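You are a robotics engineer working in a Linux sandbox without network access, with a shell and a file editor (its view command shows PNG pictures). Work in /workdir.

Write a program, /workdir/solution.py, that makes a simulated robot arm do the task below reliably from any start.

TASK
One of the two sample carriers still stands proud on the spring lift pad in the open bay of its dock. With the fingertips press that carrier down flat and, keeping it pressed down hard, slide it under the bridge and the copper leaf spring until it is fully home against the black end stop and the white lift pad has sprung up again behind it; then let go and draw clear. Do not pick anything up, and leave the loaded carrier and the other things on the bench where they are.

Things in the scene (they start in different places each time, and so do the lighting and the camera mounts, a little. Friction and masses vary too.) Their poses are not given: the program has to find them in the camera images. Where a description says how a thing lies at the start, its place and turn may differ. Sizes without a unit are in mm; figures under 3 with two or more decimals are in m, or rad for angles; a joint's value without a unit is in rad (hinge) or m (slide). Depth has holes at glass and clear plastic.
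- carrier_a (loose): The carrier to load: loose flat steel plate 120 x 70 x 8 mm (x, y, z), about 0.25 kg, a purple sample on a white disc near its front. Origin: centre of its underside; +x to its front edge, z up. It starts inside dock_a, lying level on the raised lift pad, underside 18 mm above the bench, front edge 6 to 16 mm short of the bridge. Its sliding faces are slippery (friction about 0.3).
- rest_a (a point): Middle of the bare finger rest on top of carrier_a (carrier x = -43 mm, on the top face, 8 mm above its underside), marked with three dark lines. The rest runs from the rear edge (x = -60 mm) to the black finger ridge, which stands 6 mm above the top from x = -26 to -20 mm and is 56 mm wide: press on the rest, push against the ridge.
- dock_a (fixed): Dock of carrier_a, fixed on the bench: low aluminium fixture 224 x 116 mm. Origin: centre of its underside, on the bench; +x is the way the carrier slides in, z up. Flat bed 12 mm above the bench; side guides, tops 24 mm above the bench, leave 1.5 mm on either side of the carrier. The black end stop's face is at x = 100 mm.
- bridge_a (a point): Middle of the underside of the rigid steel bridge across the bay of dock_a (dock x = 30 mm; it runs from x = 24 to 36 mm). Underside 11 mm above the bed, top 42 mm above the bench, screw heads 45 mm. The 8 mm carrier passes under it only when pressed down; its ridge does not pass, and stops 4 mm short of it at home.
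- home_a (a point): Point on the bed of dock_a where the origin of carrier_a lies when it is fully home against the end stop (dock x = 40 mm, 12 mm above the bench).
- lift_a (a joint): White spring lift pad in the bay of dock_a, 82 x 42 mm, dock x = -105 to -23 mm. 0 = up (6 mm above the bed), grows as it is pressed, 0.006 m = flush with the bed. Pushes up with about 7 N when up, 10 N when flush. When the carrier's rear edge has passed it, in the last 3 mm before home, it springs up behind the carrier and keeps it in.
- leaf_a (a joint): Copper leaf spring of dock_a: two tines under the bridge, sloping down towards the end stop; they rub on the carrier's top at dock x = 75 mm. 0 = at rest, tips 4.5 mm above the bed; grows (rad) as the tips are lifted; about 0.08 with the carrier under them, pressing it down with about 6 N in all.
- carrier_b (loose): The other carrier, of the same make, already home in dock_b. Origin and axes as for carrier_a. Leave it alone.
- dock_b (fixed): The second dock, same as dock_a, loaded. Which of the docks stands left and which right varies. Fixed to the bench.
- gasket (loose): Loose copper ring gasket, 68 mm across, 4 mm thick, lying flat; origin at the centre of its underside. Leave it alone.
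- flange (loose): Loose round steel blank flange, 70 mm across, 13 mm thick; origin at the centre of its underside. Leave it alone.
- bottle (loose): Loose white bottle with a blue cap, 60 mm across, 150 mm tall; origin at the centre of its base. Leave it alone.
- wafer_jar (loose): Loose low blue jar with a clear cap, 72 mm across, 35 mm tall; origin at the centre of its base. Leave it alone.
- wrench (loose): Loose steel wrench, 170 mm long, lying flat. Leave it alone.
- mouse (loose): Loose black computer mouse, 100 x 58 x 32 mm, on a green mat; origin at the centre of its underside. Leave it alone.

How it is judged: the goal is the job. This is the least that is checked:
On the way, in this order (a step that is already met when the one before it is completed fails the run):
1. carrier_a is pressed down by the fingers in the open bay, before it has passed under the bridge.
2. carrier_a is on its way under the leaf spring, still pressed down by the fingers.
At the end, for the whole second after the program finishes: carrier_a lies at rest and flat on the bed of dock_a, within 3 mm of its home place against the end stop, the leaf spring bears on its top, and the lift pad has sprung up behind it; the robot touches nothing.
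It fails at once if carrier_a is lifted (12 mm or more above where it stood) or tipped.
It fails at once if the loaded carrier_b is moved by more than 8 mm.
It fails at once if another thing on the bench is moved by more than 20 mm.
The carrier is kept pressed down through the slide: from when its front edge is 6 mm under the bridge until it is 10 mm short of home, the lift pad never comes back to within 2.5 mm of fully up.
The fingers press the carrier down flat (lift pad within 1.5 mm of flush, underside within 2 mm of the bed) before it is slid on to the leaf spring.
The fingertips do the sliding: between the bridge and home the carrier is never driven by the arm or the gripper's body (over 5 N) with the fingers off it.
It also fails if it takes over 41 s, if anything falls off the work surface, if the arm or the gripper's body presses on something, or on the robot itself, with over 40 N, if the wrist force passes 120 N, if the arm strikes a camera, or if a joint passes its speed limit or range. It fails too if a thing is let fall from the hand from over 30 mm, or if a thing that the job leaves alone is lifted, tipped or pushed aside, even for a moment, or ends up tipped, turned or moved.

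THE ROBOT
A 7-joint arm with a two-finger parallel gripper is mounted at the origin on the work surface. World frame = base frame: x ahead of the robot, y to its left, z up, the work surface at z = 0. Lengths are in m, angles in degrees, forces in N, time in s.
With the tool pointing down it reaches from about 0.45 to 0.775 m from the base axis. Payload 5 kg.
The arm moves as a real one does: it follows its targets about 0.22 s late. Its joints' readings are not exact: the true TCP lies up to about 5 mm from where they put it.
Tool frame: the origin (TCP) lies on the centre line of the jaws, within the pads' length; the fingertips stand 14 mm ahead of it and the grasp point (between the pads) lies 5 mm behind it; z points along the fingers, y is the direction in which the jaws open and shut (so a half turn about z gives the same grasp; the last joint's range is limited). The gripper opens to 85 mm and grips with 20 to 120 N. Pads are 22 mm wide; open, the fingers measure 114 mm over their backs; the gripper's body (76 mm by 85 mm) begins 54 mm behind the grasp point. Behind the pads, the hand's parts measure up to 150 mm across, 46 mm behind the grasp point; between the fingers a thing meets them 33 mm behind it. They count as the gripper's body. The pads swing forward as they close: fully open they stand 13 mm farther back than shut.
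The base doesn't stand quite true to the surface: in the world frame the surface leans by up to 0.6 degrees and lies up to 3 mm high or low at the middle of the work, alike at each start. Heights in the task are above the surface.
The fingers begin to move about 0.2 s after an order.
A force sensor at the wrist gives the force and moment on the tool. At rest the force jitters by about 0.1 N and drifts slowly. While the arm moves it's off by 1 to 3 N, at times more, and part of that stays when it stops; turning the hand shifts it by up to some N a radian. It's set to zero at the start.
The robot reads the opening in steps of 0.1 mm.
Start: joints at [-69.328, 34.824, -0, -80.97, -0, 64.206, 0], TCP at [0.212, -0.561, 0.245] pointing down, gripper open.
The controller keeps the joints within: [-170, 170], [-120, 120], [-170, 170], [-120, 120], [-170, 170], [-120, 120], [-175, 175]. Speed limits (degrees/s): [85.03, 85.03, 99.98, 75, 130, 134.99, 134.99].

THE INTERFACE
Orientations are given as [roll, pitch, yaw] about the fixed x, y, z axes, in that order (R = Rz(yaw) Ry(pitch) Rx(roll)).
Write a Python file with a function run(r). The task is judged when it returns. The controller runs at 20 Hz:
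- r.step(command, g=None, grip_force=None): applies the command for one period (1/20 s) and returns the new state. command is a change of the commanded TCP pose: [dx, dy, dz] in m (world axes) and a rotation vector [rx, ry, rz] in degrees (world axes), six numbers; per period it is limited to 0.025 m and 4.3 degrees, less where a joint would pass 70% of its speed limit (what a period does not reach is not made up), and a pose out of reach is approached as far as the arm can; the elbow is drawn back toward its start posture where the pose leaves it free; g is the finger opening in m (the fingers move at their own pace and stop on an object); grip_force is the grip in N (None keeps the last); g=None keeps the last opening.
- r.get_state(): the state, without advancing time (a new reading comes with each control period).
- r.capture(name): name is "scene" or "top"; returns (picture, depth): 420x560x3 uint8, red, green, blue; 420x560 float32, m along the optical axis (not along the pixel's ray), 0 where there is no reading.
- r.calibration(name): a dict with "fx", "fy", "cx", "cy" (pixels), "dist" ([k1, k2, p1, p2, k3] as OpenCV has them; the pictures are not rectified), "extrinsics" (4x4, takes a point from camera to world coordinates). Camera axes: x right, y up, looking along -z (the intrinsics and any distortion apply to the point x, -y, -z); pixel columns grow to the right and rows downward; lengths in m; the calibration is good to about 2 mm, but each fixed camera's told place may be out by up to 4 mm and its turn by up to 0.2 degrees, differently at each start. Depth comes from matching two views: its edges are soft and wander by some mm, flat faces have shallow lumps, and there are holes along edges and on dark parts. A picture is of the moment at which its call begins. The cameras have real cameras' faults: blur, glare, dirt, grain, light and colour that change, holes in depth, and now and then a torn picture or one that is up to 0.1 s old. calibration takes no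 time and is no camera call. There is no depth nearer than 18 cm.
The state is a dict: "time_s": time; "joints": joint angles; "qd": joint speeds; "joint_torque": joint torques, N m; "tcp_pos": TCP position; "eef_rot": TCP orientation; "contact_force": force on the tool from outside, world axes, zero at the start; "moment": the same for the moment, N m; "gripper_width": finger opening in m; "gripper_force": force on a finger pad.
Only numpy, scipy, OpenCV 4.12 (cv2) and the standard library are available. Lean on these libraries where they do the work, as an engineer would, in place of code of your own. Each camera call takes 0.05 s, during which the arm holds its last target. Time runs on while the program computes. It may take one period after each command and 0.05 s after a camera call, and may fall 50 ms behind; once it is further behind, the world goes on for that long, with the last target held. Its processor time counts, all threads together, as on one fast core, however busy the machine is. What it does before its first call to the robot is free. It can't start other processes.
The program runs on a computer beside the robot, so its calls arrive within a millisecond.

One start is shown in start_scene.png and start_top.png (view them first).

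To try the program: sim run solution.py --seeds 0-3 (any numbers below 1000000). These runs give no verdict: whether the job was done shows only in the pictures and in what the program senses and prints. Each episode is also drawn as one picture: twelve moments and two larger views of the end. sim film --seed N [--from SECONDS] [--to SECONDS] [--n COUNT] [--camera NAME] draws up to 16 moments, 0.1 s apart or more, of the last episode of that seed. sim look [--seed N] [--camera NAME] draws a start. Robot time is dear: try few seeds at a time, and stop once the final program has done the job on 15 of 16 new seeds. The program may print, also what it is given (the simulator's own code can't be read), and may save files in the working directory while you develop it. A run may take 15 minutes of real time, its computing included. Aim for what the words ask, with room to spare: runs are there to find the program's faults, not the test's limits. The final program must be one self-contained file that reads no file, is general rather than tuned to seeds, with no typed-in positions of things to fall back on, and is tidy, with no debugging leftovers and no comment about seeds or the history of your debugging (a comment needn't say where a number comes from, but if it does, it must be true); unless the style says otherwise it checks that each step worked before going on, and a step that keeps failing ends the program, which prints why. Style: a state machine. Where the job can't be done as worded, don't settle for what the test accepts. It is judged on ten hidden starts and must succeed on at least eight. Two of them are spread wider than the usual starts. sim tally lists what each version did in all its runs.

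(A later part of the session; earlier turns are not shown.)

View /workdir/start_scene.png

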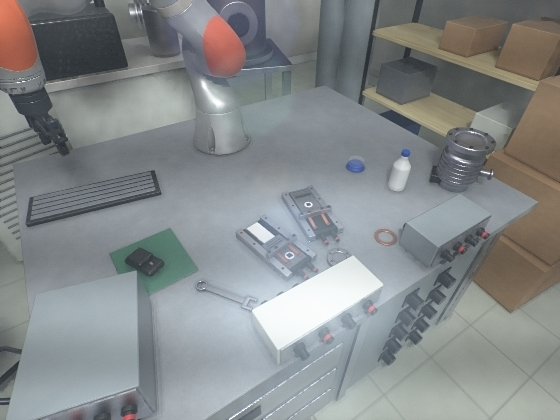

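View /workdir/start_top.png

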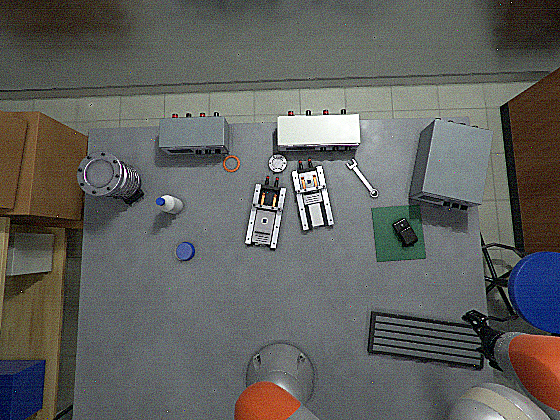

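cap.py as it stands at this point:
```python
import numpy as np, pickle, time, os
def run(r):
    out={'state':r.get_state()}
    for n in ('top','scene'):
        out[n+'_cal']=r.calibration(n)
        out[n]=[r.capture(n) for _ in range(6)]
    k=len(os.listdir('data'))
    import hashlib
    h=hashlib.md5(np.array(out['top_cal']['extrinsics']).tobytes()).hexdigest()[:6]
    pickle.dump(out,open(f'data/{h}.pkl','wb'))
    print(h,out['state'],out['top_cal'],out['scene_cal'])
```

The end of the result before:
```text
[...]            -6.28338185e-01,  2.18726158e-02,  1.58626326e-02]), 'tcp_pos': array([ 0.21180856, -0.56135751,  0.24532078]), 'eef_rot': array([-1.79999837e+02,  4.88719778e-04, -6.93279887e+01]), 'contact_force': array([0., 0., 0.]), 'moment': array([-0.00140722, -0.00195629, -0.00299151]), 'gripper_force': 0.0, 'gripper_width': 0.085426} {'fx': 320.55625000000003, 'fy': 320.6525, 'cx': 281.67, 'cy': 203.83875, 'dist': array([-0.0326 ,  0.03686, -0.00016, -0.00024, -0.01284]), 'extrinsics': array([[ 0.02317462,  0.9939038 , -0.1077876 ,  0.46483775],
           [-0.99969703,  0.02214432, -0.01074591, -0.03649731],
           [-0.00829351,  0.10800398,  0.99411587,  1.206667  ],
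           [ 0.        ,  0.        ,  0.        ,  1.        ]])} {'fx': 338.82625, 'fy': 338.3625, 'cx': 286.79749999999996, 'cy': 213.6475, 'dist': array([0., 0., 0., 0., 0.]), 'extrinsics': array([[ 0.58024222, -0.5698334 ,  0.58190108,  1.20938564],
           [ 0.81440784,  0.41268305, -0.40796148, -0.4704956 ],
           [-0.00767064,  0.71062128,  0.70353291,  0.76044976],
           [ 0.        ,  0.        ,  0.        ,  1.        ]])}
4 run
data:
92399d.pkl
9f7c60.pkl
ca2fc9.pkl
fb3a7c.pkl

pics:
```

```bash
cd /workdir; sim run cap.py --seeds 4-11 | grep -oE "^seed.*|^    [0-9a-f]{6} "; cat > viz.py <<'E'
import numpy as np,cv2,pickle,glob,sys
def project(cal,P):
    T=np.linalg.inv(cal['extrinsics']); p=(P@T[:3,:3].T+T[:3,3])*[1,-1,-1]
    K=np.array([[cal['fx'],0,cal['cx']],[0,cal['fy'],cal['cy']],[0,0,1]])
    return cv2.projectPoints(p.reshape(-1,3),np.zeros(3),np.zeros(3),K,np.array(cal['dist']))[0].reshape(P.shape[:-1]+(2,))
def cloud(cal,d):
    K=np.array([[cal['fx'],0,cal['cx']],[0,cal['fy'],cal['cy']],[0,0,1]])
    v,u=np.mgrid[:420,:560]
    n=cv2.undistortPoints(np.stack([u,v],-1).reshape(-1,1,2).astype(float),K,np.array(cal['dist'])).reshape(420,560,2)
    p=np.dstack([n[...,0]*d,-n[...,1]*d,-d]);T=cal['extrinsics']
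    return p@T[:3,:3].T+T[:3,3]
if __name__=='__main__':
  rows=[]
  for f in sorted(glob.glob('data/*.pkl')):
    D=pickle.load(open(f,'rb'));row=[]
    for n in('top','scene'):
        im=np.mean([a for a,b in D[n]],0).astype(np.uint8)[...,::-1]
        ds=np.array([b for a,b in D[n]]);d=ds.sum(0)/np.maximum((ds>0).sum(0),1)
        X,Y=np.meshgrid(np.arange(.82,.38,-.001),np.arange(.25,-.25,-.001),indexing='ij')
        uv=project(D[n+'_cal'],np.dstack([X,Y,X*0+.024])).astype(np.float32)
        row.append(cv2.remap(im,uv[...,0],uv[...,1],cv2.INTER_CUBIC))
        z=cloud(D[n+'_cal'],d)[...,2]
        zc=cv2.applyColorMap(np.clip((z+.01)/.06*255,0,255).astype(np.uint8),cv2.COLORMAP_TURBO);zc[d==0]=0
        row.append(cv2.remap(zc,uv[...,0],uv[...,1],cv2.INTER_NEAREST))
    rows.append(np.hstack(row))
  for i in range(0,len(rows),3): cv2.imwrite(f'o{i//3}.png',np.vstack(rows[i:i+3]))
E
python3 viz.py; ls data
```

View /workdir/o0.png

View /workdir/o1.png

```text
seed 4: ran (1.9 s)
    39ff96 
seed 5: ran (1.9 s)
    68b8e5 
seed 6: ran (1.9 s)
    a62569 
seed 7: ran (1.9 s)
    c5dc44 
seed 8: ran (1.9 s)
    def231 
seed 9: ran (1.9 s)
    5a68e5 
seed 10: ran (1.9 s)
    38d84d 
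seed 11: ran (1.9 s)
    8ced62 
38d84d.pkl
39ff96.pkl
5a68e5.pkl
68b8e5.pkl
8ced62.pkl
92399d.pkl
9f7c60.pkl
a62569.pkl
c5dc44.pkl
ca2fc9.pkl
def231.pkl
fb3a7c.pkl
```

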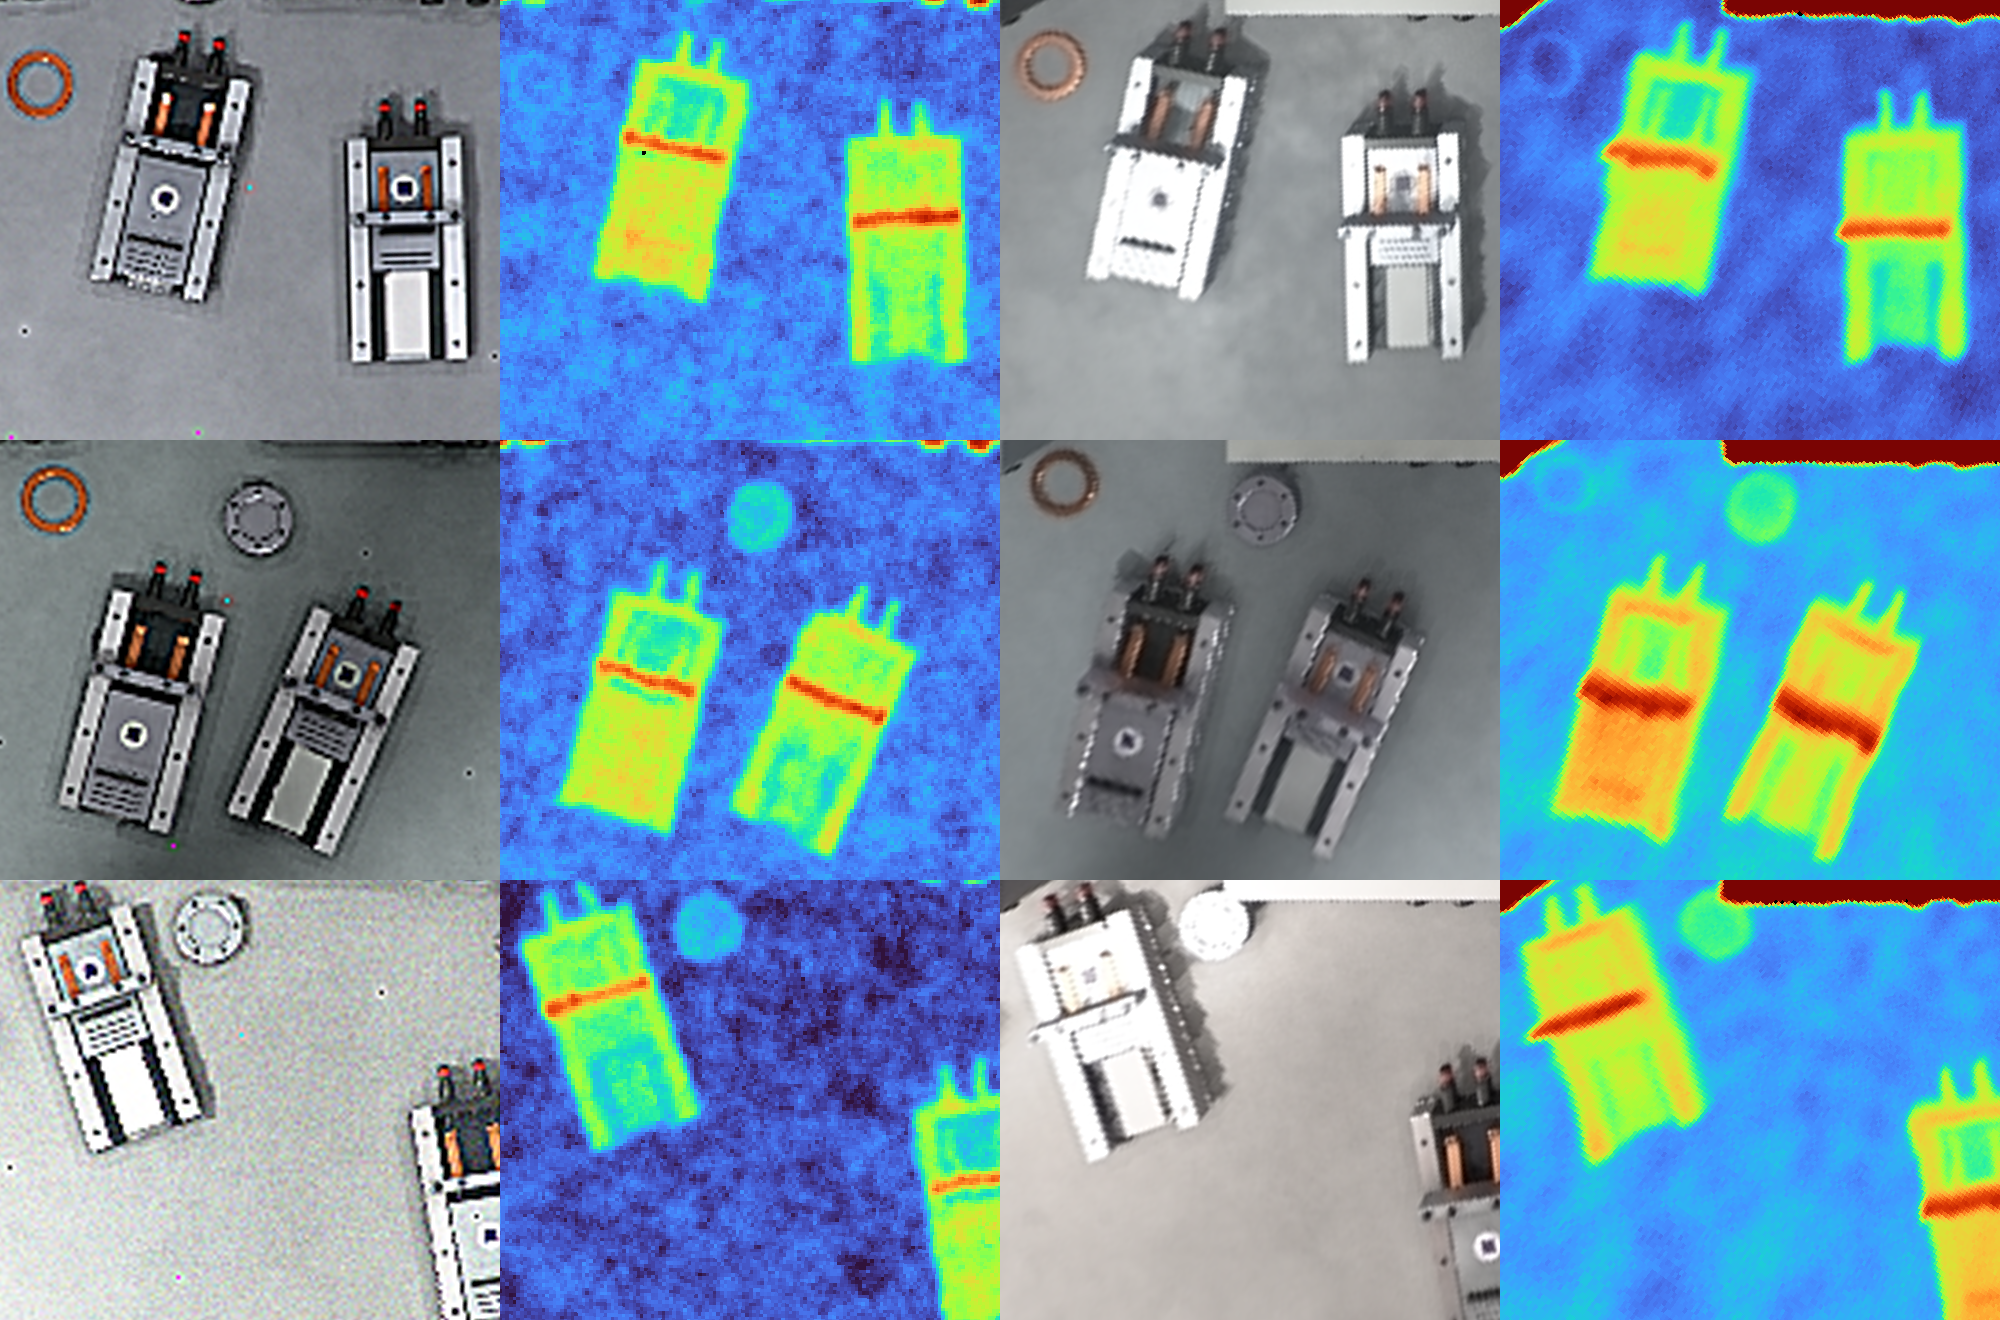

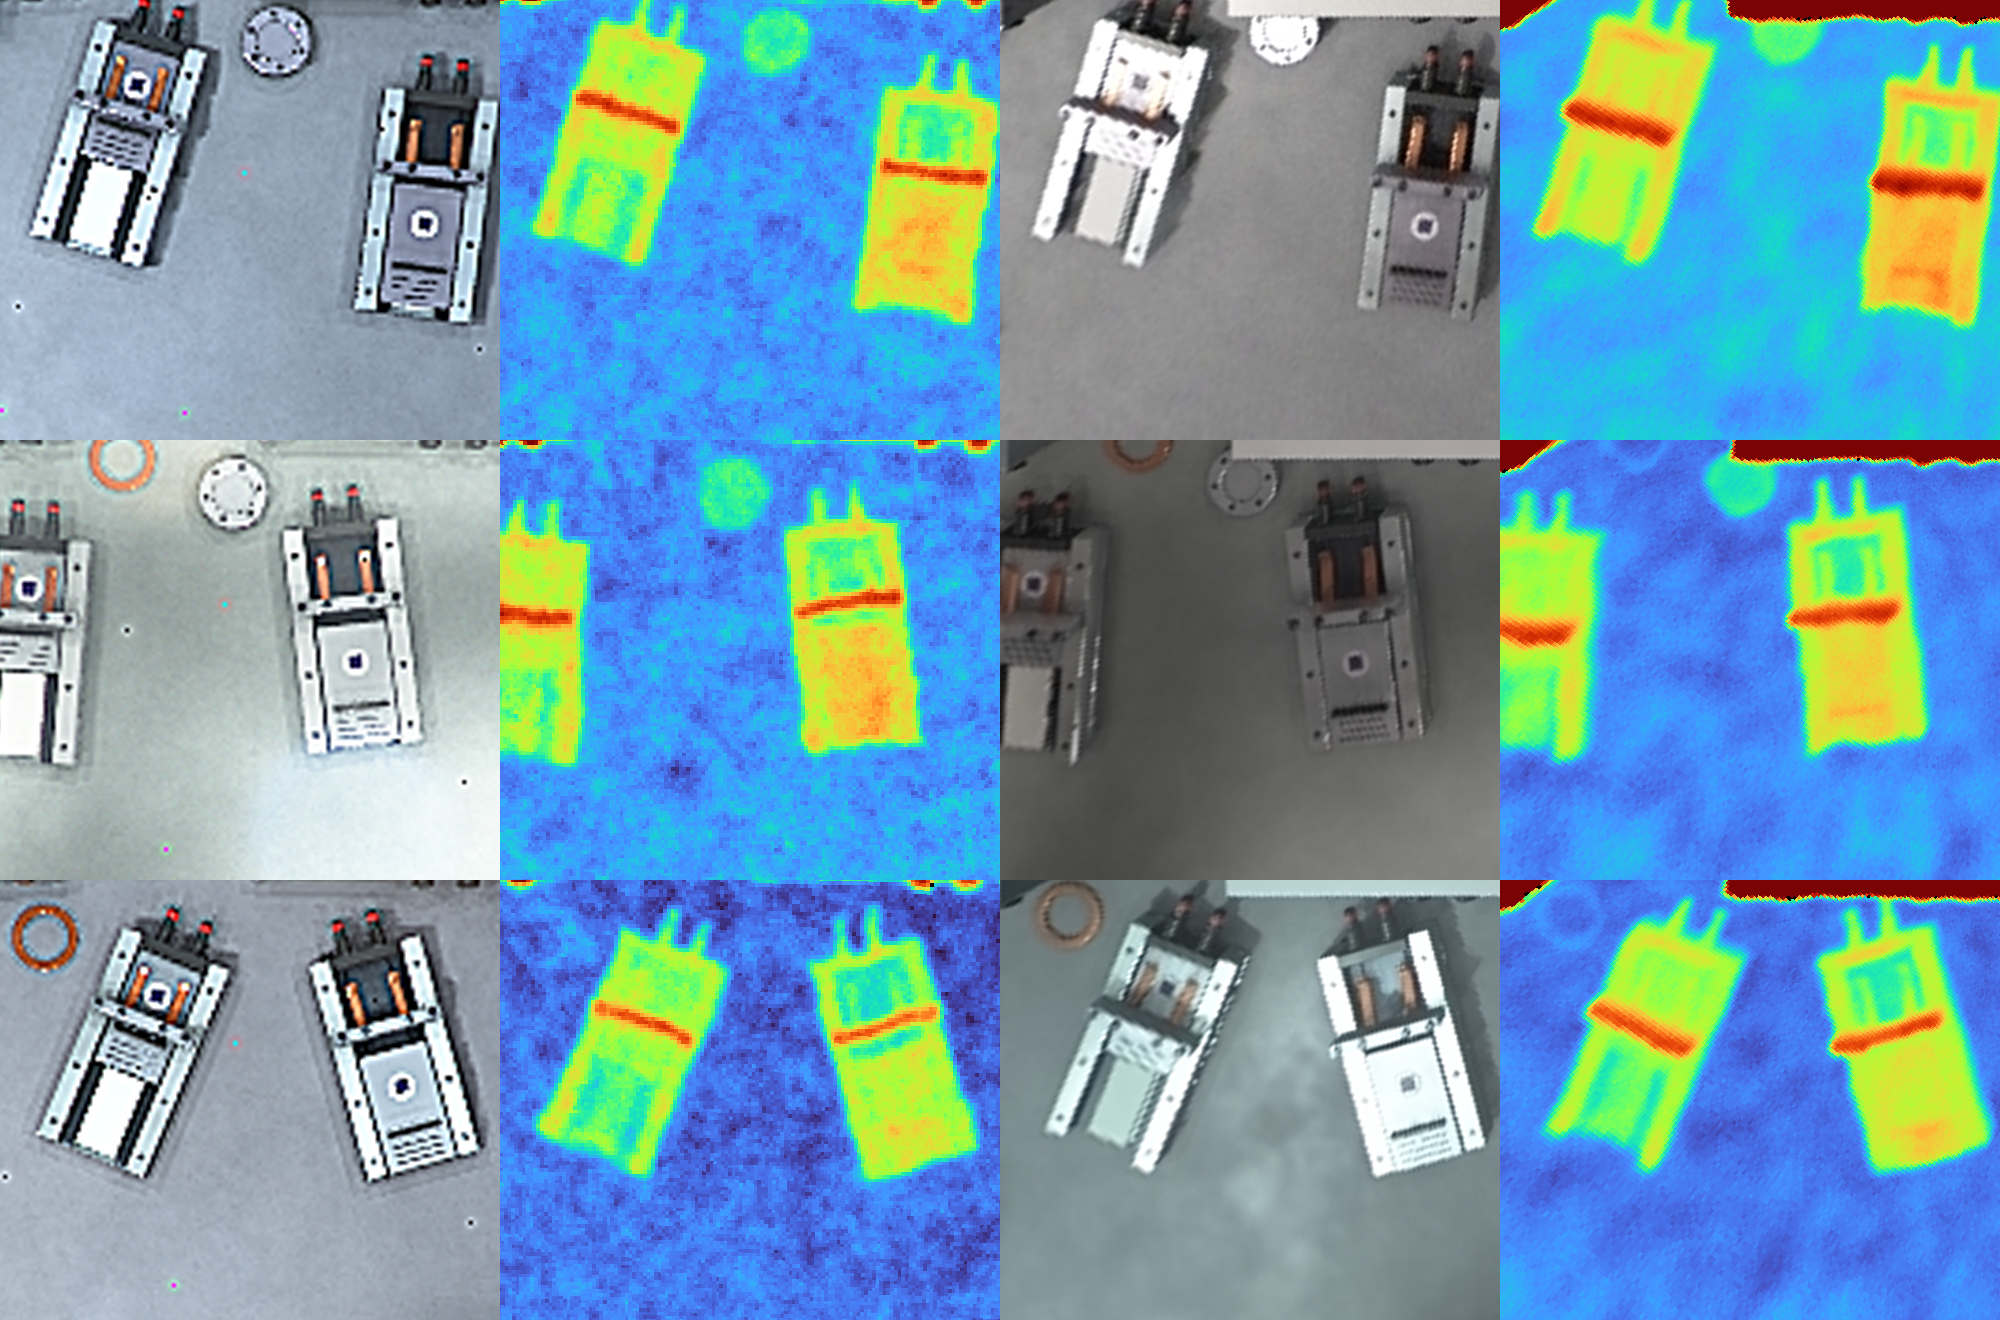

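```bash
cd /workdir; cat > per.py <<'E'
import numpy as np,cv2,pickle,glob,time
from scipy import ndimage, optimize, special
from viz import project,cloud
def boxes(loaded,cx):
    B=[(-112,112,-58,58,12),(-112,112,36.5,58,12),(-112,112,-58,-36.5,12),(100,112,-36.5,36.5,14),(24,36,-54,54,18)]
    if loaded: B+=[(-20,100,-35,35,8),(-105,-23,-21,21,6),(14,20,-28,28,6)]
    else: B+=[(cx-60,cx+60,-35,35,14),(cx-26,cx-20,-28,28,6),(24,36,-36.5,36.5,12)]
    if loaded: B+=[(24,36,-36.5,36.5,4)]
    return B
def model(x,y,loaded,cx=-47,s=3.):
    h=0
    for x0,x1,y0,y1,dh in boxes(loaded,cx):
        h=h+dh*(special.ndtr((x-x0)/s)-special.ndtr((x-x1)/s))*(special.ndtr((y-y0)/s)-special.ndtr((y-y1)/s))
    return h
def view(D,n):
    im=np.median([a for a,b in D[n]],0).astype(np.float32)
    ds=np.array([b for a,b in D[n]]);d=ds.sum(0)/np.maximum((ds>0).sum(0),1)
    P=cloud(D[n+'_cal'],d)[d>0]*1000
    P=P[(P[:,0]>300)&(P[:,0]<900)&(abs(P[:,1])<500)&(abs(P[:,2])<120)]
    A=np.c_[P[:,:2],np.ones(len(P))];c=np.array([0,0,np.median(P[:,2])])
    for t in(10,6,4,4):
        m=abs(P[:,2]-A@c)<t;c=np.linalg.lstsq(A[m],P[m,2],rcond=None)[0]
    return im,np.c_[P[:,:2],P[:,2]-A@c],c
def coarse(P):
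    g=4.
    i=((P[:,0]-300)/g).astype(int);j=((P[:,1]+500)/g).astype(int)
    H=np.zeros((150,250),np.float32);M=np.ones_like(H,bool);H[i,j]=np.clip(P[:,2],-5,50);M[i,j]=0
    H=H[tuple(ndimage.distance_transform_edt(M,return_distances=False,return_indices=True))]
    u,v=np.mgrid[-35:36,-35:36]*g
    best=np.full(H.shape,1e9);ang=np.zeros(H.shape)
    Hp=cv2.copyMakeBorder(H,35,35,35,35,cv2.BORDER_CONSTANT)
    for a in np.radians(np.arange(-180,180,6)):
        x=u*np.cos(a)+v*np.sin(a);y=-u*np.sin(a)+v*np.cos(a)
        T=((model(x,y,0)+model(x,y,1))/2).astype(np.float32);m=((abs(x)<122)&(abs(y)<68)).astype(np.float32)
        s=cv2.matchTemplate(Hp,T,cv2.TM_SQDIFF,mask=m)/m.sum()
        ang[s<best]=a;best=np.minimum(best,s)
    out=[]
    for k in range(3):
        i,j=np.unravel_index(best.argmin(),best.shape);out.append((300+g*(i+.5),-500+g*(j+.5),ang[i,j],best[i,j]**.5))
        best[max(i-25,0):i+25,max(j-25,0):j+25]=1e9
    return out
def loc(P,p):
    c,s=np.cos(p[2]),np.sin(p[2]);d=P[:,:2]-p[:2]
    return d[:,0]*c+d[:,1]*s,-d[:,0]*s+d[:,1]*c
def fit(P,p,loaded):
    p=np.array(p[:3]);x,y=loc(P,p);Q=P[(abs(x)<128)&(abs(y)<72)]
    f=lambda q:model(*loc(Q,q),loaded)+q[3]-Q[:,2]
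    r=optimize.least_squares(f,[*p,0],loss='soft_l1',f_scale=2,x_scale=[1,1,.01,1])
    return r.x,np.sqrt(np.mean(r.fun**2))
def ortho(im,cal,c,p,h,xs,ys):
    x,y=np.meshgrid(xs,ys,indexing='ij');C,S=np.cos(p[2]),np.sin(p[2])
    X=p[0]+x*C-y*S;Y=p[1]+x*S+y*C;Z=c[0]*X+c[1]*Y+c[2]+h
    uv=project(cal,np.dstack([X,Y,Z])/1000).astype(np.float32)
    return cv2.remap(im,uv[...,0],uv[...,1],cv2.INTER_CUBIC)
if __name__=='__main__':
  np.set_printoptions(precision=2,suppress=True,linewidth=200)
  tiles={'top':[],'scene':[]};acc={}
  for f in sorted(glob.glob('data/*.pkl')):
    D=pickle.load(open(f,'rb'));V={n:view(D,n) for n in('top','scene')}
    t=time.time();cs=coarse(V['top'][1]);print(f,np.array([c[3] for c in cs]),time.time()-t,[(np.degrees(v[2][:2]),round(v[2]@[600,0,1],1)) for v in V.values()])
    for c in cs[:2]:
        R={n:[fit(V[n][1],c,l) for l in(0,1)] for n in V}
        l=int(R['top'][1][1]<R['top'][0][1]);a,b=R['top'][l][0],R['scene'][l][0]
        print('  ',l,a*[1,1,57.3,1],(b-a)*[1,1,57.3,1],np.array([[r[1] for r in R[n]] for n in R]).ravel())
        for n in V:
            p=R[n][l][0]
            x,y=loc(V[n][1],p);m=(abs(x)<150)&(abs(y)<80);acc.setdefault((n,l),[]).append(np.c_[x,y,V[n][1][:,2]][m])
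            if l==0: tiles[n].append(ortho(V[n][0],D[n+'_cal'],V[n][2],p,28,np.arange(130,-130,-.8),np.arange(66,-66,-.8)))
  cv2.imwrite('t.png',np.vstack([np.hstack(t) for t in tiles.values()])[...,::-1].clip(0,255).astype(np.uint8))
  from scipy.stats import binned_statistic_2d as bs
  o=[]
  for k,v in acc.items():
    v=np.vstack(v);H=np.nan_to_num(bs(-v[:,0],-v[:,1],v[:,2],bins=[150,80])[0]);print(k,H[::3,35:45].mean(1).round(0),H[110,::2].round(0),H[60,::2].round(0))
    o.append(cv2.resize(cv2.applyColorMap((H*5).clip(0,255).astype(np.uint8),cv2.COLORMAP_TURBO),None,fx=5,fy=5))
  cv2.imwrite('h.png',np.hstack(o))
E
python3 per.py
```

View /workdir/t.png

View /workdir/h.png

```text
data/38d84d.pkl [ 4.58  5.06 13.48] 0.5213189125061035 [(array([-0.31,  0.07]), np.float64(-0.1)), (array([-0.2 ,  0.02]), np.float64(-2.6))]
   0 [642.87  80.06 -12.28   0.19] [-1.6   7.15  0.26  1.45] [3.85 5.68 5.27 6.52]
   1 [ 572.36 -157.03    1.12    0.09] [-1.46  6.72  0.01  0.46] [6.82 3.5  7.18 4.58]
data/39ff96.pkl [ 5.02  5.25 13.99] 0.570934534072876 [(array([-0.37, -0.08]), np.float64(-1.4)), (array([-0.42,  0.02]), np.float64(4.1))]
   0 [551.27 110.33 -15.06   0.02] [-2.49  1.58  0.83  1.74] [3.56 5.54 6.09 6.98]
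   1 [531.71 -73.33 -22.71  -0.16] [-1.32  1.86  0.1   1.03] [7.18 3.57 6.94 4.57]
data/5a68e5.pkl [ 5.51  5.61 13.77] 0.5674285888671875 [(array([-0.28, -0.08]), np.float64(-4.8)), (array([-0.26,  0.12]), np.float64(2.7))]
   0 [ 490.65 -237.58    9.02    0.34] [-6.98  2.7   0.42  0.75] [3.89 6.04 5.6  6.86]
   1 [675.76 142.32  19.24   0.77] [-8.94 -0.69  0.68  0.44] [7.14 3.53 6.96 4.75]
data/68b8e5.pkl [ 4.81  5.21 13.55] 0.5309360027313232 [(array([-0.3 , -0.04]), np.float64(1.8)), (array([-0.41, -0.1 ]), np.float64(4.4))]
   0 [ 617.26 -177.61   -7.93    0.83] [ 2.49 -1.32  0.75 -0.23] [3.84 5.53 5.21 6.48]
   1 [678.77 131.63 -17.14   0.21] [ 1.02 -1.9   0.46  0.9 ] [6.85 3.4  6.84 4.41]
data/8ced62.pkl [ 4.65  5.97 14.48] 0.46945738792419434 [(array([-0.41, -0.11]), np.float64(1.8)), (array([-0.42, -0.07]), np.float64(-0.0))]
   0 [ 625.88 -101.73    6.09    0.48] [ 0.16 -0.3   0.73  1.01] [3.61 6.06 5.   6.28]
   1 [613.56 228.24  -3.01   0.67] [-2.04 -1.68 -1.13  0.52] [7.39 3.79 7.17 5.09]
data/92399d.pkl [ 5.22  5.36 13.87] 0.4536721706390381 [(array([-0.35,  0.14]), np.float64(-2.3)), (array([-0.26,  0.08]), np.float64(-1.1))]
   1 [650.13 117.72 -22.33   0.83] [ 2.8  -6.21 -0.05 -0.44] [6.85 3.35 7.03 4.32]
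   0 [ 643.83 -143.01   15.24    0.9 ] [ 1.61 -6.26  0.58  0.56] [3.93 5.81 5.31 6.57]
data/9f7c60.pkl [ 4.85  5.1  13.55] 0.46799683570861816 [(array([-0.27,  0.02]), np.float64(1.5)), (array([-0.46,  0.07]), np.float64(4.9))]
   1 [ 641.88 -190.57   22.72    0.09] [-8.73  0.79 -0.42  0.75] [6.7  3.24 6.8  4.3 ]
   0 [575.25 202.13 -16.53   1.19] [-8.3   0.34 -0.31  0.06] [3.65 5.76 5.83 6.6 ]
data/a62569.pkl [ 5.02  5.1  13.83] 0.48064541816711426 [(array([-0.24, -0.3 ]), np.float64(0.3)), (array([-0.31, -0.08]), np.float64(-1.2))]
   1 [ 555.05 -147.85  -12.35   -0.27] [-0.07  5.16  0.27  0.49] [6.7  3.2  7.09 4.48]
   0 [511.84 213.7   -4.68   0.99] [ 0.54  3.24  0.35 -0.24] [3.57 6.   5.7  6.56]
data/c5dc44.pkl [ 5.04  5.39 14.28] 0.466658353805542 [(array([-0.16, -0.09]), np.float64(2.3)), (array([-0.44, -0.03]), np.float64(2.4))]
   0 [ 578.02 -229.24   -9.18    0.51] [-0.7   3.86 -0.2   0.01] [3.63 5.62 5.52 6.96]
   1 [604.79 191.87  21.29   0.46] [0.19 2.95 0.51 0.79] [6.84 3.31 6.9  4.79]
data/ca2fc9.pkl [ 4.78  5.25 13.85] 0.46620702743530273 [(array([-0.3 , -0.16]), np.float64(2.1)), (array([-0.23, -0.13]), np.float64(-0.9))]
   1 [623.73  46.31   0.44   0.27] [-3.56  3.15  0.24  0.57] [6.67 3.22 7.26 4.79]
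   0 [ 627.8  -199.46    2.69    0.54] [-0.84  4.23  0.13  0.16] [3.95 5.74 5.23 6.59]
data/def231.pkl [ 4.78  4.86 14.32] 0.6680819988250732 [(array([-0.28, -0.03]), np.float64(-0.6)), (array([-0.17, -0.17]), np.float64(-0.1))]
   1 [ 633.89 -246.51   -7.16    0.53] [ 3.16  1.74  0.47 -0.52] [6.61 3.45 6.72 3.89]
   0 [574.06 213.75   9.26   0.15] [ 4.23 -2.6   0.93  1.49] [3.74 5.6  5.29 6.48]
data/fb3a7c.pkl [ 4.82  5.25 14.28] 0.49358320236206055 [(array([-0.1 , -0.08]), np.float64(2.9)), (array([-0.27,  0.14]), np.float64(-0.5))]
   0 [652.54 211.79 -13.98   0.39] [-5.65  3.78 -0.77  0.74] [3.68 5.75 5.83 6.82]
   1 [672.24 -56.65 -28.51   0.01] [-6.03  2.31  0.19  0.51] [6.88 3.65 7.11 5.05]
('top', 0) [ 2.  2.  2.  2.  3.  7. 15. 25. 23. 14. 11. 12. 12. 12. 11. 12. 12. 13. 19. 32. 39. 28. 16. 20. 24. 25. 26. 27. 27. 27. 26. 25. 23. 26. 26. 25. 27. 28. 27. 26. 26. 26. 24. 13.  4.  0. -1.  0. -0.
  0.] [ 0.  0.  1.  3.  1.  8. 18. 23. 24. 25. 24. 24. 26. 27. 28. 28. 28. 28. 28. 27. 27. 29. 30. 28. 31. 29. 28. 27. 28. 24. 23. 25. 22. 23. 20.  5.  1. -0.  1. -1.] [ 0.  0.  0.  2.  6. 14. 29. 32. 42. 40. 39. 36. 39. 38. 40. 40. 41. 37. 39. 38. 39. 40. 40. 39. 40. 40. 40. 38. 40. 40. 41. 40. 38. 32. 26.  9.  1.  2. -0. -1.]
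('scene', 0) [ 0.  2.  3.  4.  3.  4. 14. 27. 24. 16. 12. 11. 12. 12. 12. 12. 12. 12. 11. 28. 34. 33. 30. 23. 23. 23. 23. 26. 27. 27. 27. 27. 26. 26. 26. 26. 28. 29. 25. 27. 26. 26. 17. 16. 16.  7.  4.  4.  1.
 -1.] [-1.  0.  1.  0. 13. 15. 20. 22. 23. 24. 23. 25. 25. 27. 28. 28. 29. 29. 29. 29. 29. 29. 29. 27. 29. 29. 28. 27. 26. 24. 24. 23. 24. 23. 15.  1.  1.  1. -1.  0.] [ 0.  0.  5.  6. 10.  0. 25. 33. 39. 43. 40. 40. 40. 41. 42. 40. 41. 40. 32. 12. 36. 39. 40. 38. 40. 41. 41. 41. 41. 40. 42. 41. 42. 37. 20.  3.  1.  0.  1.  0.]
('top', 1) [ 1.  1.  2.  4.  4.  5. 17. 22. 27. 22. 17. 20. 19. 18. 21. 21. 21. 21. 25. 35. 40. 32. 24. 22. 21. 21. 20. 20. 18. 17. 17. 18. 17. 18. 17. 16. 18. 18. 18. 18. 18. 17. 14.  7.  2.  0.  0.  0. -0.
  1.] [ 1. -1.  0. -1.  2.  0. 17. 23. 22. 22. 20. 18. 12. 10. 11. 13. 16. 16.  0. 16.  0. 16. 16.  0. 15. 12. 10. 12. 13. 16. 23. 23. 22. 21. 14.  2. -1. -1.  1.  1.] [-1. -1.  2.  2.  3. 17. 29. 39. 40. 41. 40. 40. 39. 42. 38. 43. 42. 40. 40. 39. 39. 41. 40. 40. 43. 44. 43. 40. 38. 40. 41. 43. 41. 30. 21.  7.  0. -2.  1. -0.]
('scene', 1) [ 1.  2.  3.  4.  3.  4. 13. 28. 26. 23. 21. 20. 20. 20. 21. 21. 18. 20. 20. 32. 40. 33. 22. 22. 18. 21. 21. 21. 18. 18. 18. 18. 18. 18. 18. 19. 18. 18. 18. 18. 18. 17. 14.  9.  6.  3.  1. -0. -0.
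 -1.] [ 1. -1.  2.  9.  5. 14. 18. 24. 24. 25. 23. 19. 14. 12. 13. 17. 17. 19. 19. 16. 19. 18. 18. 18. 18. 13. 13. 13. 13. 21. 23. 24. 24. 22. 16.  3.  0. -1.  0. -1.] [ 1.  1.  2. -1. 17. 15. 30. 32. 40. 42. 40. 39. 39. 39. 41.  0. 40. 41. 41. 40. 40. 40. 41. 41. 41. 41. 42. 42. 40. 41. 41. 40. 40. 34. 22.  5.  1.  0. -1. -0.]
```

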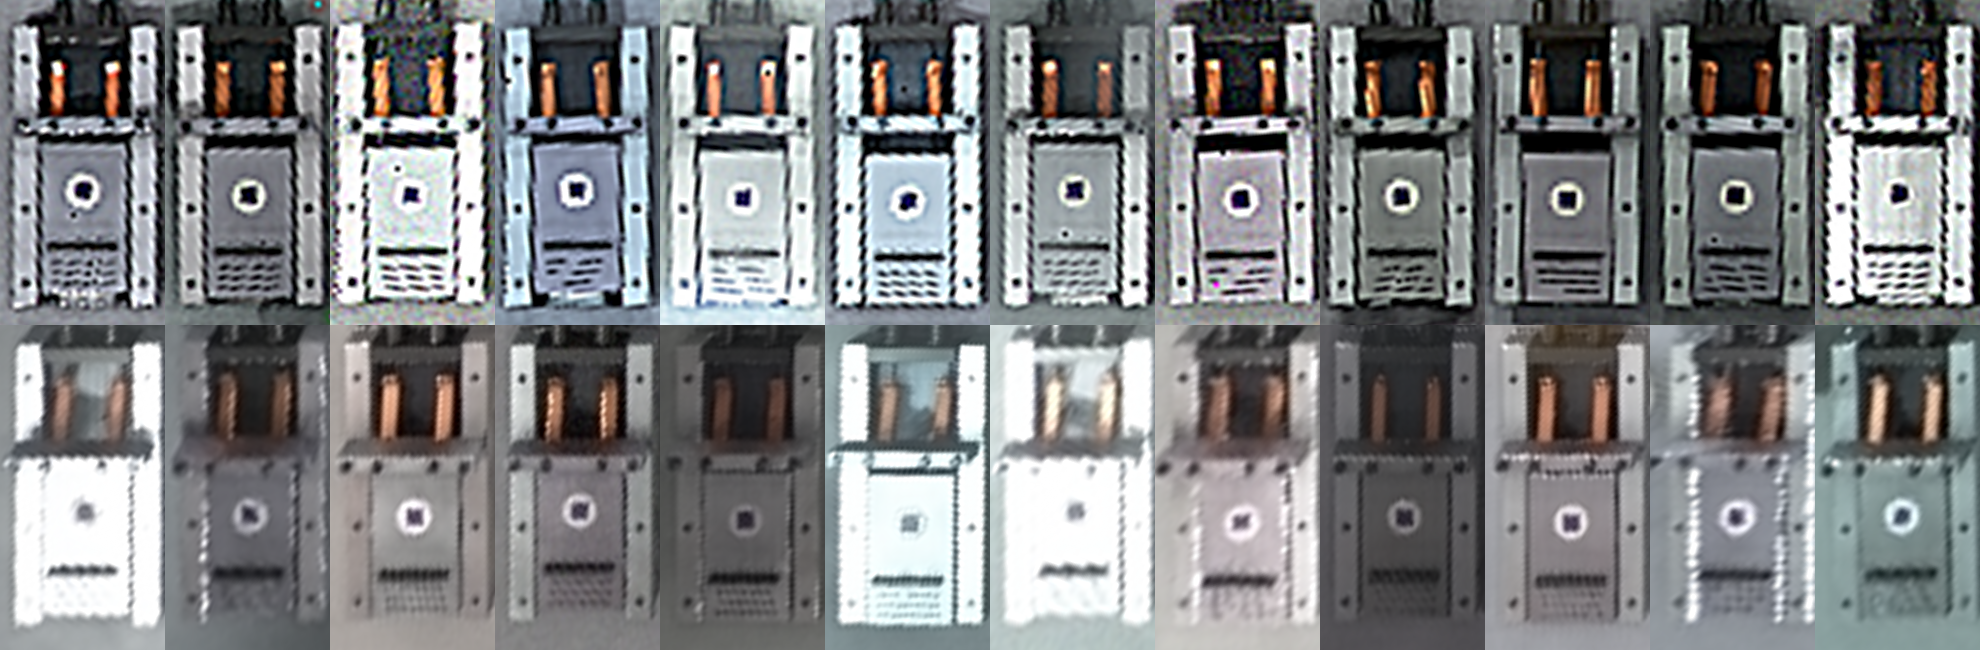

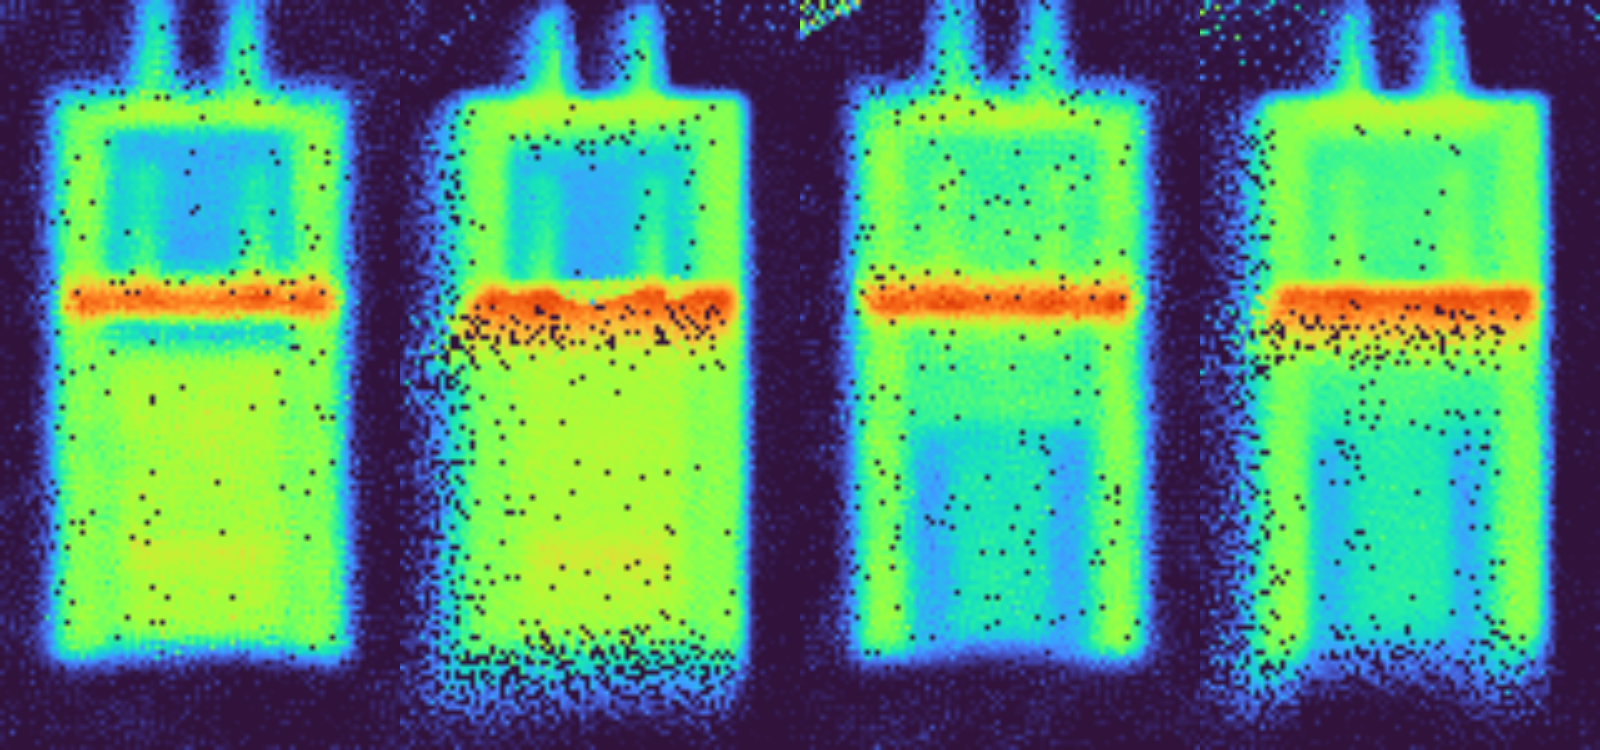

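```bash
cd /workdir; cat > solution.py <<'E'
"""Press the proud sample carrier flat and slide it home in its dock.

Both fixed cameras fit a height model to the docks and find the carrier's finger
ridge. The shut fingers then press on the rest and slide it under force control.
Lengths are in mm and angles in rad, except in calls to the robot.
"""
from dataclasses import dataclass

import cv2
import numpy as np
from scipy import ndimage, optimize, special
from scipy.spatial.transform import Rotation

DT = 0.05
CAMERAS = ("top", "scene")

# Dock and carrier: x along the dock, z above the bench.
HOME_X = 40.0           # carrier origin at home
START_X = -47.0         # middle of the range in which the carrier origin starts
RIDGE_X = -23.0         # middle of the ridge, from the carrier origin
RIDGE_HALF = 3.0
REST_UP_Z = 26.0        # top of the carrier on the raised pad
REST_DOWN_Z = 20.0      # top of the carrier on the bed
PAD_TRAVEL = REST_UP_Z - REST_DOWN_Z

# Hand.
TIP_AHEAD = 14.0        # fingertips ahead of the TCP
FINGER_HALF = 11.0      # half the width of a finger pad
RIDGE_GAP = 10.0        # room left between the fingers and the ridge on landing
HOVER = 16.0            # fingertips above the rest before feeling for it

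# Forces, N.
TOUCH_FORCE = 2.5
PRESS_FORCE = 28.0
SEAT_FORCE = 38.0
ABORT_FORCE = 80.0

MAX_TRIES = 3


class StepFailed(Exception):
    """A step did not have the effect it should have had."""


# ---------------------------------------------------------------- perception

def turn(yaw):
    """Matrix whose columns are the axes of a frame turned by yaw."""
    return Rotation.from_euler("z", yaw).as_matrix()


def to_dock(points, pose):
    """Dock-frame x and y of world points, for a dock pose (x, y, yaw)."""
    return ((points[:, :2] - pose[:2]) @ turn(pose[2])[:2, :2]).T


def dock_height(x, y, loaded):
    """Height of a dock and its carrier, with edges as soft as in a depth image."""
    blocks = [(-112, 112, 58, 24),       # x from, x to, half width, height added
              (-112, 100, 36.5, -12),
              (100, 112, 36.5, 3),
              (24, 36, 54, 18)]
    if loaded:
        blocks += [(-20, 100, 35, 8), (-105, -23, 21, 6), (14, 20, 28, 6),
                   (24, 36, 36.5, 4)]
    else:
        blocks += [(START_X - 60, START_X + 60, 35, 14),
                   (START_X - 26, START_X - 20, 28, 6), (24, 36, 36.5, 12)]

    def band(v, low, high):
        return special.ndtr((v - low) / 3) - special.ndtr((v - high) / 3)

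    return sum(h * band(x, x0, x1) * band(y, -w, w) for x0, x1, w, h in blocks)


@dataclass
class DockFit:
    pose: np.ndarray    # x, y, yaw
    loaded: bool
    error: float        # rms height error


class View:
    """Several frames of one camera, merged: a picture and heights above the bench."""

    AREA = np.array([[280.0, -520.0], [920.0, 520.0]])   # the arm's reach, x and y

    def __init__(self, robot, name, frames=5):
        cal = robot.calibration(name)
        self.matrix = np.array([[cal["fx"], 0, cal["cx"]], [0, cal["fy"], cal["cy"]],
                                [0, 0, 1]])
        self.distortion = np.asarray(cal["dist"], float)
        extrinsics = np.asarray(cal["extrinsics"])
        self.axes = extrinsics[:3, :3] * [1, -1, -1]
        self.origin = 1000 * extrinsics[:3, 3]

        pictures, depths = zip(*(robot.capture(name) for _ in range(frames)))
        greys = [cv2.cvtColor(p, cv2.COLOR_RGB2GRAY) for p in pictures]
        self.grey = np.median(greys, axis=0).astype(np.float32)
        points = self._cloud(np.array(depths))
        inside = np.all((points[:, :2] > self.AREA[0]) & (points[:, :2] < self.AREA[1]), 1)
        points = points[inside & (np.abs(points[:, 2]) < 120)]
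        if len(points) < 5000:
            raise StepFailed(f"the {name} camera gives too little depth on the bench")
        self.plane = self._fit_bench(points)
        points[:, 2] -= self.bench_z(points)
        self.points = points

    def _cloud(self, depths):
        """World points from the median of each pixel's valid readings."""
        count = (depths > 0).sum(0)
        rows, cols = np.nonzero(count >= 2)
        ranked, n = -np.sort(-depths[:, rows, cols], axis=0), count[rows, cols]
        each = np.arange(len(n))
        depth = 500 * (ranked[(n - 1) // 2, each] + ranked[n // 2, each])
        pixels = np.c_[cols, rows].astype(np.float32)[:, None]
        rays = cv2.undistortPoints(pixels, self.matrix, self.distortion)[:, 0]
        return np.c_[rays * depth[:, None], depth] @ self.axes.T + self.origin

    @staticmethod
    def _fit_bench(points):
        terms = np.c_[points[:, :2], np.ones(len(points))]
        plane = np.array([0, 0, np.median(points[:, 2])])
        for tolerance in (10, 6, 4, 4):
            near = np.abs(points[:, 2] - terms @ plane) < tolerance
            plane = np.linalg.lstsq(terms[near], points[near, 2], rcond=None)[0]
        return plane

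    def bench_z(self, points):
        return points[..., :2] @ self.plane[:2] + self.plane[2]

    def search_docks(self):
        """Rough poses of the two places that look most like a dock."""
        cell, half = 5.0, 28
        low, high = self.AREA
        heights = np.full(np.ceil((high - low) / cell).astype(int), np.nan, np.float32)
        heights[tuple(((self.points[:, :2] - low) / cell).astype(int).T)] = \
            np.clip(self.points[:, 2], -5, 50)
        nearest = ndimage.distance_transform_edt(np.isnan(heights), return_distances=False,
                                                 return_indices=True)
        padded = np.pad(heights[tuple(nearest)], half)

        size = 2 * half + 1
        grid = cell * np.mgrid[-half:half + 1, -half:half + 1].reshape(2, -1).T
        yaws = np.radians(np.arange(-180, 180, 6))
        costs = []
        for yaw in yaws:
            x, y = to_dock(grid, np.array([0, 0, yaw])).reshape(2, size, size)
            template = np.float32(dock_height(x, y, True) + dock_height(x, y, False)) / 2
            mask = np.float32((np.abs(x) < 122) & (np.abs(y) < 68))
            costs.append(cv2.matchTemplate(padded, template, cv2.TM_SQDIFF, mask=mask)
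                         / mask.sum())
        costs = np.array(costs)

        poses = []
        for _ in range(2):
            k, i, j = np.unravel_index(costs.argmin(), costs.shape)
            poses.append(np.r_[low + cell * np.array([i + 0.5, j + 0.5]), yaws[k]])
            costs[:, max(i - 20, 0):i + 20, max(j - 20, 0):j + 20] = np.inf
        return poses

    def fit_dock(self, guess, loaded):
        x, y = to_dock(self.points, guess)
        points = self.points[(np.abs(x) < 128) & (np.abs(y) < 72)]
        if len(points) < 500:
            raise StepFailed("too little depth on a dock")
        fit = optimize.least_squares(
            lambda q: dock_height(*to_dock(points, q), loaded) + q[3] - points[:, 2],
            np.r_[guess, 0], loss="soft_l1", f_scale=2, x_scale=[1, 1, 0.01, 1], xtol=1e-5)
        return DockFit(fit.x[:3], loaded, np.sqrt(np.mean(fit.fun ** 2)))

    def classify_dock(self, guess):
        """The better of the open and the loaded model at this place."""
        return min((self.fit_dock(guess, loaded) for loaded in (False, True)),
                   key=lambda fit: fit.error)

    def profile(self, pose, xs, half_width, height):
        """Brightness along a dock's middle, on the plane at this height."""
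        grid = np.stack(np.meshgrid(xs, np.arange(-half_width, half_width + 1.0), 0.0,
                                    indexing="ij"), -1).reshape(-1, 3)
        world = grid @ turn(pose[2]).T + [pose[0], pose[1], 0]
        world[:, 2] = self.bench_z(world) + height
        pixels = cv2.projectPoints((world - self.origin) @ self.axes, np.zeros(3), np.zeros(3),
                                   self.matrix, self.distortion)[0]
        pixels = np.float32(pixels).reshape(len(xs), -1, 2)
        return cv2.remap(self.grey, pixels, None, cv2.INTER_LINEAR).mean(1)

    def find_ridge(self, pose):
        """Dock x of the black ridge of a carrier in the open bay; None if not seen."""
        step = 0.5
        xs = START_X + RIDGE_X + np.arange(-24, 24, step)
        shade = self.profile(pose, xs, 22, REST_UP_Z + 4.5)
        smooth = ndimage.gaussian_filter1d(shade, 2 / step)
        allowed = np.flatnonzero(np.abs(xs - START_X - RIDGE_X) < 12)
        darkest = allowed[smooth[allowed].argmin()]
        if darkest in allowed[[0, -1]] or smooth[darkest] > 0.9 * np.median(shade):
            return None
        return xs[darkest]


# -------------------------------------------------------------------- motion

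class Arm:
    """The robot in mm, with the commanded TCP position and a zeroed force reading."""

    def __init__(self, robot):
        self.robot = robot
        self.state = robot.get_state()
        self.target = self.position
        self.force_zero = np.zeros(3)

    @property
    def position(self):
        return 1000 * np.asarray(self.state["tcp_pos"])

    @property
    def rotation(self):
        return Rotation.from_euler("xyz", self.state["eef_rot"], degrees=True)

    @property
    def force(self):
        return np.asarray(self.state["contact_force"]) - self.force_zero

    @property
    def time(self):
        return self.state["time_s"]

    def step(self, shift=(0, 0, 0), spin=(0, 0, 0)):
        """One control period, with the fingers shut."""
        command = np.r_[np.asarray(shift) / 1000, np.degrees(spin)]
        self.state = self.robot.step(command, g=0.0, grip_force=100)
        self.target = self.target + shift

    def wait(self, seconds):
        for _ in range(round(seconds / DT)):
            self.step()

    def zero_force(self):
        readings = []
        for _ in range(5):
            self.step()
            readings.append(self.state["contact_force"])
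        self.force_zero = np.mean(readings, axis=0)

    def move(self, goal, yaw=None, speed=200.0, guard=25.0):
        """Smooth free move, arcing round the base; with a yaw, the tool ends pointing down."""
        def polar(p):
            return np.array([np.hypot(p[0], p[1]), np.arctan2(p[1], p[0]), p[2]])

        start, end = polar(self.target), polar(goal)
        spin = np.zeros(3)
        if yaw is not None:
            wanted = Rotation.from_euler("xyz", [np.pi, 0, yaw])
            spin = (wanted * self.rotation.inv()).as_rotvec()
        length = np.linalg.norm((end - start) * [1, max(start[0], end[0]), 1])
        seconds = max(length / speed, np.linalg.norm(spin) / 0.6, 0.5)
        progress = (1 - np.cos(np.linspace(0, np.pi, int(seconds / DT) + 1))) / 2
        force_before = np.linalg.norm(self.force)
        for done, share in zip(progress[1:], np.diff(progress)):
            radius, bearing, z = start + done * (end - start)
            point = np.array([radius * np.cos(bearing), radius * np.sin(bearing), z])
            self.step(point - self.target, share * spin)
            if np.linalg.norm(self.force) > force_before + guard:
                raise StepFailed("the hand met something in a free move")

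    def settle(self):
        """Come to rest in the air, and take that place as the commanded one."""
        self.wait(0.6)
        self.target = self.position


# ------------------------------------------------------------- state machine

class Loader:
    """Each state does one step, checks it, and returns the next state."""

    def __init__(self, robot):
        self.robot = robot
        self.arm = Arm(robot)
        self.park = self.arm.position
        self.seen_pose = None   # the open dock as the top camera has it
        self.yaw = None
        self.axes = None        # columns: along the dock, across it, up
        self.landing = None     # TCP with the fingertips on the rest
        self.stroke = None      # carrier's way from its start to home
        self.touch = None       # TCP where the fingertips met the rest

    def run(self):
        state, failures = self.locate, 0
        while state is not None:
            try:
                state = state()
            except StepFailed as reason:
                print(f"{state.__name__} failed: {reason}")
                return
        print("the carrier is home")

    def locate(self):
        top, scene = (View(self.robot, name) for name in CAMERAS)
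        docks = [top.classify_dock(pose) for pose in top.search_docks()]
        open_docks = [d for d in docks if not d.loaded and d.error < 6]
        if len(open_docks) != 1:
            raise StepFailed(f"{len(open_docks)} docks with a proud carrier seen")
        self.seen_pose = open_docks[0].pose
        poses = [self.seen_pose, scene.fit_dock(self.seen_pose, False).pose]
        ridges = [view.find_ridge(pose) for view, pose in zip((top, scene), poses)]
        self.yaw = self.seen_pose[2]
        self.axes = turn(self.yaw)
        spots = [pose[:2] + turn(pose[2])[:2, 0] * ridge for pose, ridge in zip(poses, ridges)]
        spot = np.mean(spots, 0) - self.axes[:2, 0] * (RIDGE_HALF + RIDGE_GAP + FINGER_HALF)
        bench = np.mean([view.bench_z(spot) for view in (top, scene)])
        self.landing = np.r_[spot, bench + REST_UP_Z + TIP_AHEAD]
        self.stroke = HOME_X + RIDGE_X - np.mean(ridges)
        print(poses, ridges, spots, self.landing, self.stroke)
        return self.approach

    def approach(self):
        arm = self.arm
        hover = self.landing + [0, 0, HOVER]
        arm.move(np.r_[hover[:2], self.park[2] - 30], self.yaw, speed=280)
        arm.settle()
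        arm.move(hover, self.yaw, speed=130)
        arm.settle()
        if np.linalg.norm(arm.position - hover) > 3:
            raise StepFailed("the hand did not get to the carrier")
        arm.zero_force()
        return self.feel

    def feel(self):
        arm = self.arm
        while arm.force[2] < TOUCH_FORCE:
            if arm.position[2] < self.landing[2] - 12:
                raise StepFailed("no carrier under the fingers")
            arm.step([0, 0, -8 * DT])
        self.touch = arm.position
        return self.press

    def comply(self, forward, press=PRESS_FORCE):
        """One period at this forward speed, holding the press and yielding sideways."""
        _, side, up = self.arm.force @ self.axes
        if np.linalg.norm(self.arm.force) > ABORT_FORCE:
            raise StepFailed("the force on the hand is too high")
        velocity = [forward, np.clip(0.1 * side, -2, 2), np.clip(0.15 * (up - press), -4, 4)]
        self.arm.step(self.axes @ velocity * DT)

    def press(self):
        for _ in range(90):
            self.comply(0)
        return self.slide

    def slide(self):
        arm = self.arm
        while True:
            gone = (arm.position - self.touch) @ self.axes[:, 0]
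            if -arm.force @ self.axes[:, 0] > SEAT_FORCE or gone > self.stroke + 25:
                break
            self.comply(12 if gone < self.stroke - 8 else 4)
        for _ in range(10):
            self.comply(0)
        return self.release

    def release(self):
        arm = self.arm
        for _ in range(20):
            self.comply(np.clip(0.15 * (5 + arm.force @ self.axes[:, 0]), -4, 0))
        arm.move(arm.target + [0, 0, 15], speed=20)
        arm.move(arm.target + [0, 0, 100] - 10 * self.axes[:, 0], speed=130)
        arm.settle()
        return None


def run(r):
    Loader(r).run()
E
cat > mk.sh <<'E'
#!/bin/bash
# builds dev.py = solution.py + logging wrapper
cat solution.py > dev.py
cat >> dev.py <<'P'

def run(r):
    import pickle, hashlib, sys
    log=[];caps=[]
    class W:
        def __getattr__(s,n): return getattr(r,n)
        def capture(s,n):
            c=r.capture(n);caps.append((n,c));return c
        def step(s,c,**k):
            st=r.step(c,**k)
            f=sys._getframe(1);nm=''
            while f is not None and f.f_code.co_name!='run': nm=f.f_code.co_name;f=f.f_back
            log.append((nm,st,L.arm.target.copy()));return st
    L=Loader(W())
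    try: L.run()
    finally:
        h=hashlib.md5(np.array(r.calibration('top')['extrinsics']).tobytes()).hexdigest()[:6]
        print('log',h)
        pickle.dump(dict(log=log,caps=caps,cal={n:r.calibration(n) for n in CAMERAS},**{k:v for k,v in vars(L).items() if isinstance(v,(np.ndarray,float))}),open(f'logs/{h}.pkl','wb'))
P
E
chmod +x mk.sh; mkdir -p logs; ./mk.sh; sim run dev.py --seeds 0; python3 -c "import matplotlib; print(1)"; ls pics
```

```text
seed 0: ran (30.63 s, 0.33 s of it while the program computed)
  peaks (forces smoothed over 0.04 s; joint_speed as a share of its limit): {'wrist_N': 53.25, 'joint_speed': 0.43}
  printed:
    [array([ 5.75128632e+02,  2.02100283e+02, -2.89132852e-01]), array([ 5.66939934e+02,  2.02549060e+02, -2.97671915e-01])] [np.float64(-66.5), np.float64(-63.0)] [array([511.38894915, 221.06084154]), array([506.71055437, 221.02666373])] [486.04595629 227.88666092  44.10616015] 81.75
    the carrier is home
    log 9f7c60
seed 0 drawn, picture: /workdir/pics/film_13_0.png
1 run
film_13_0.png
Traceback (most recent call last):
  File "<string>", line 1, in <module>
    import matplotlib; print(1)
    ^^^^^^^^^^^^^^^^^
ModuleNotFoundError: No module named 'matplotlib'
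```

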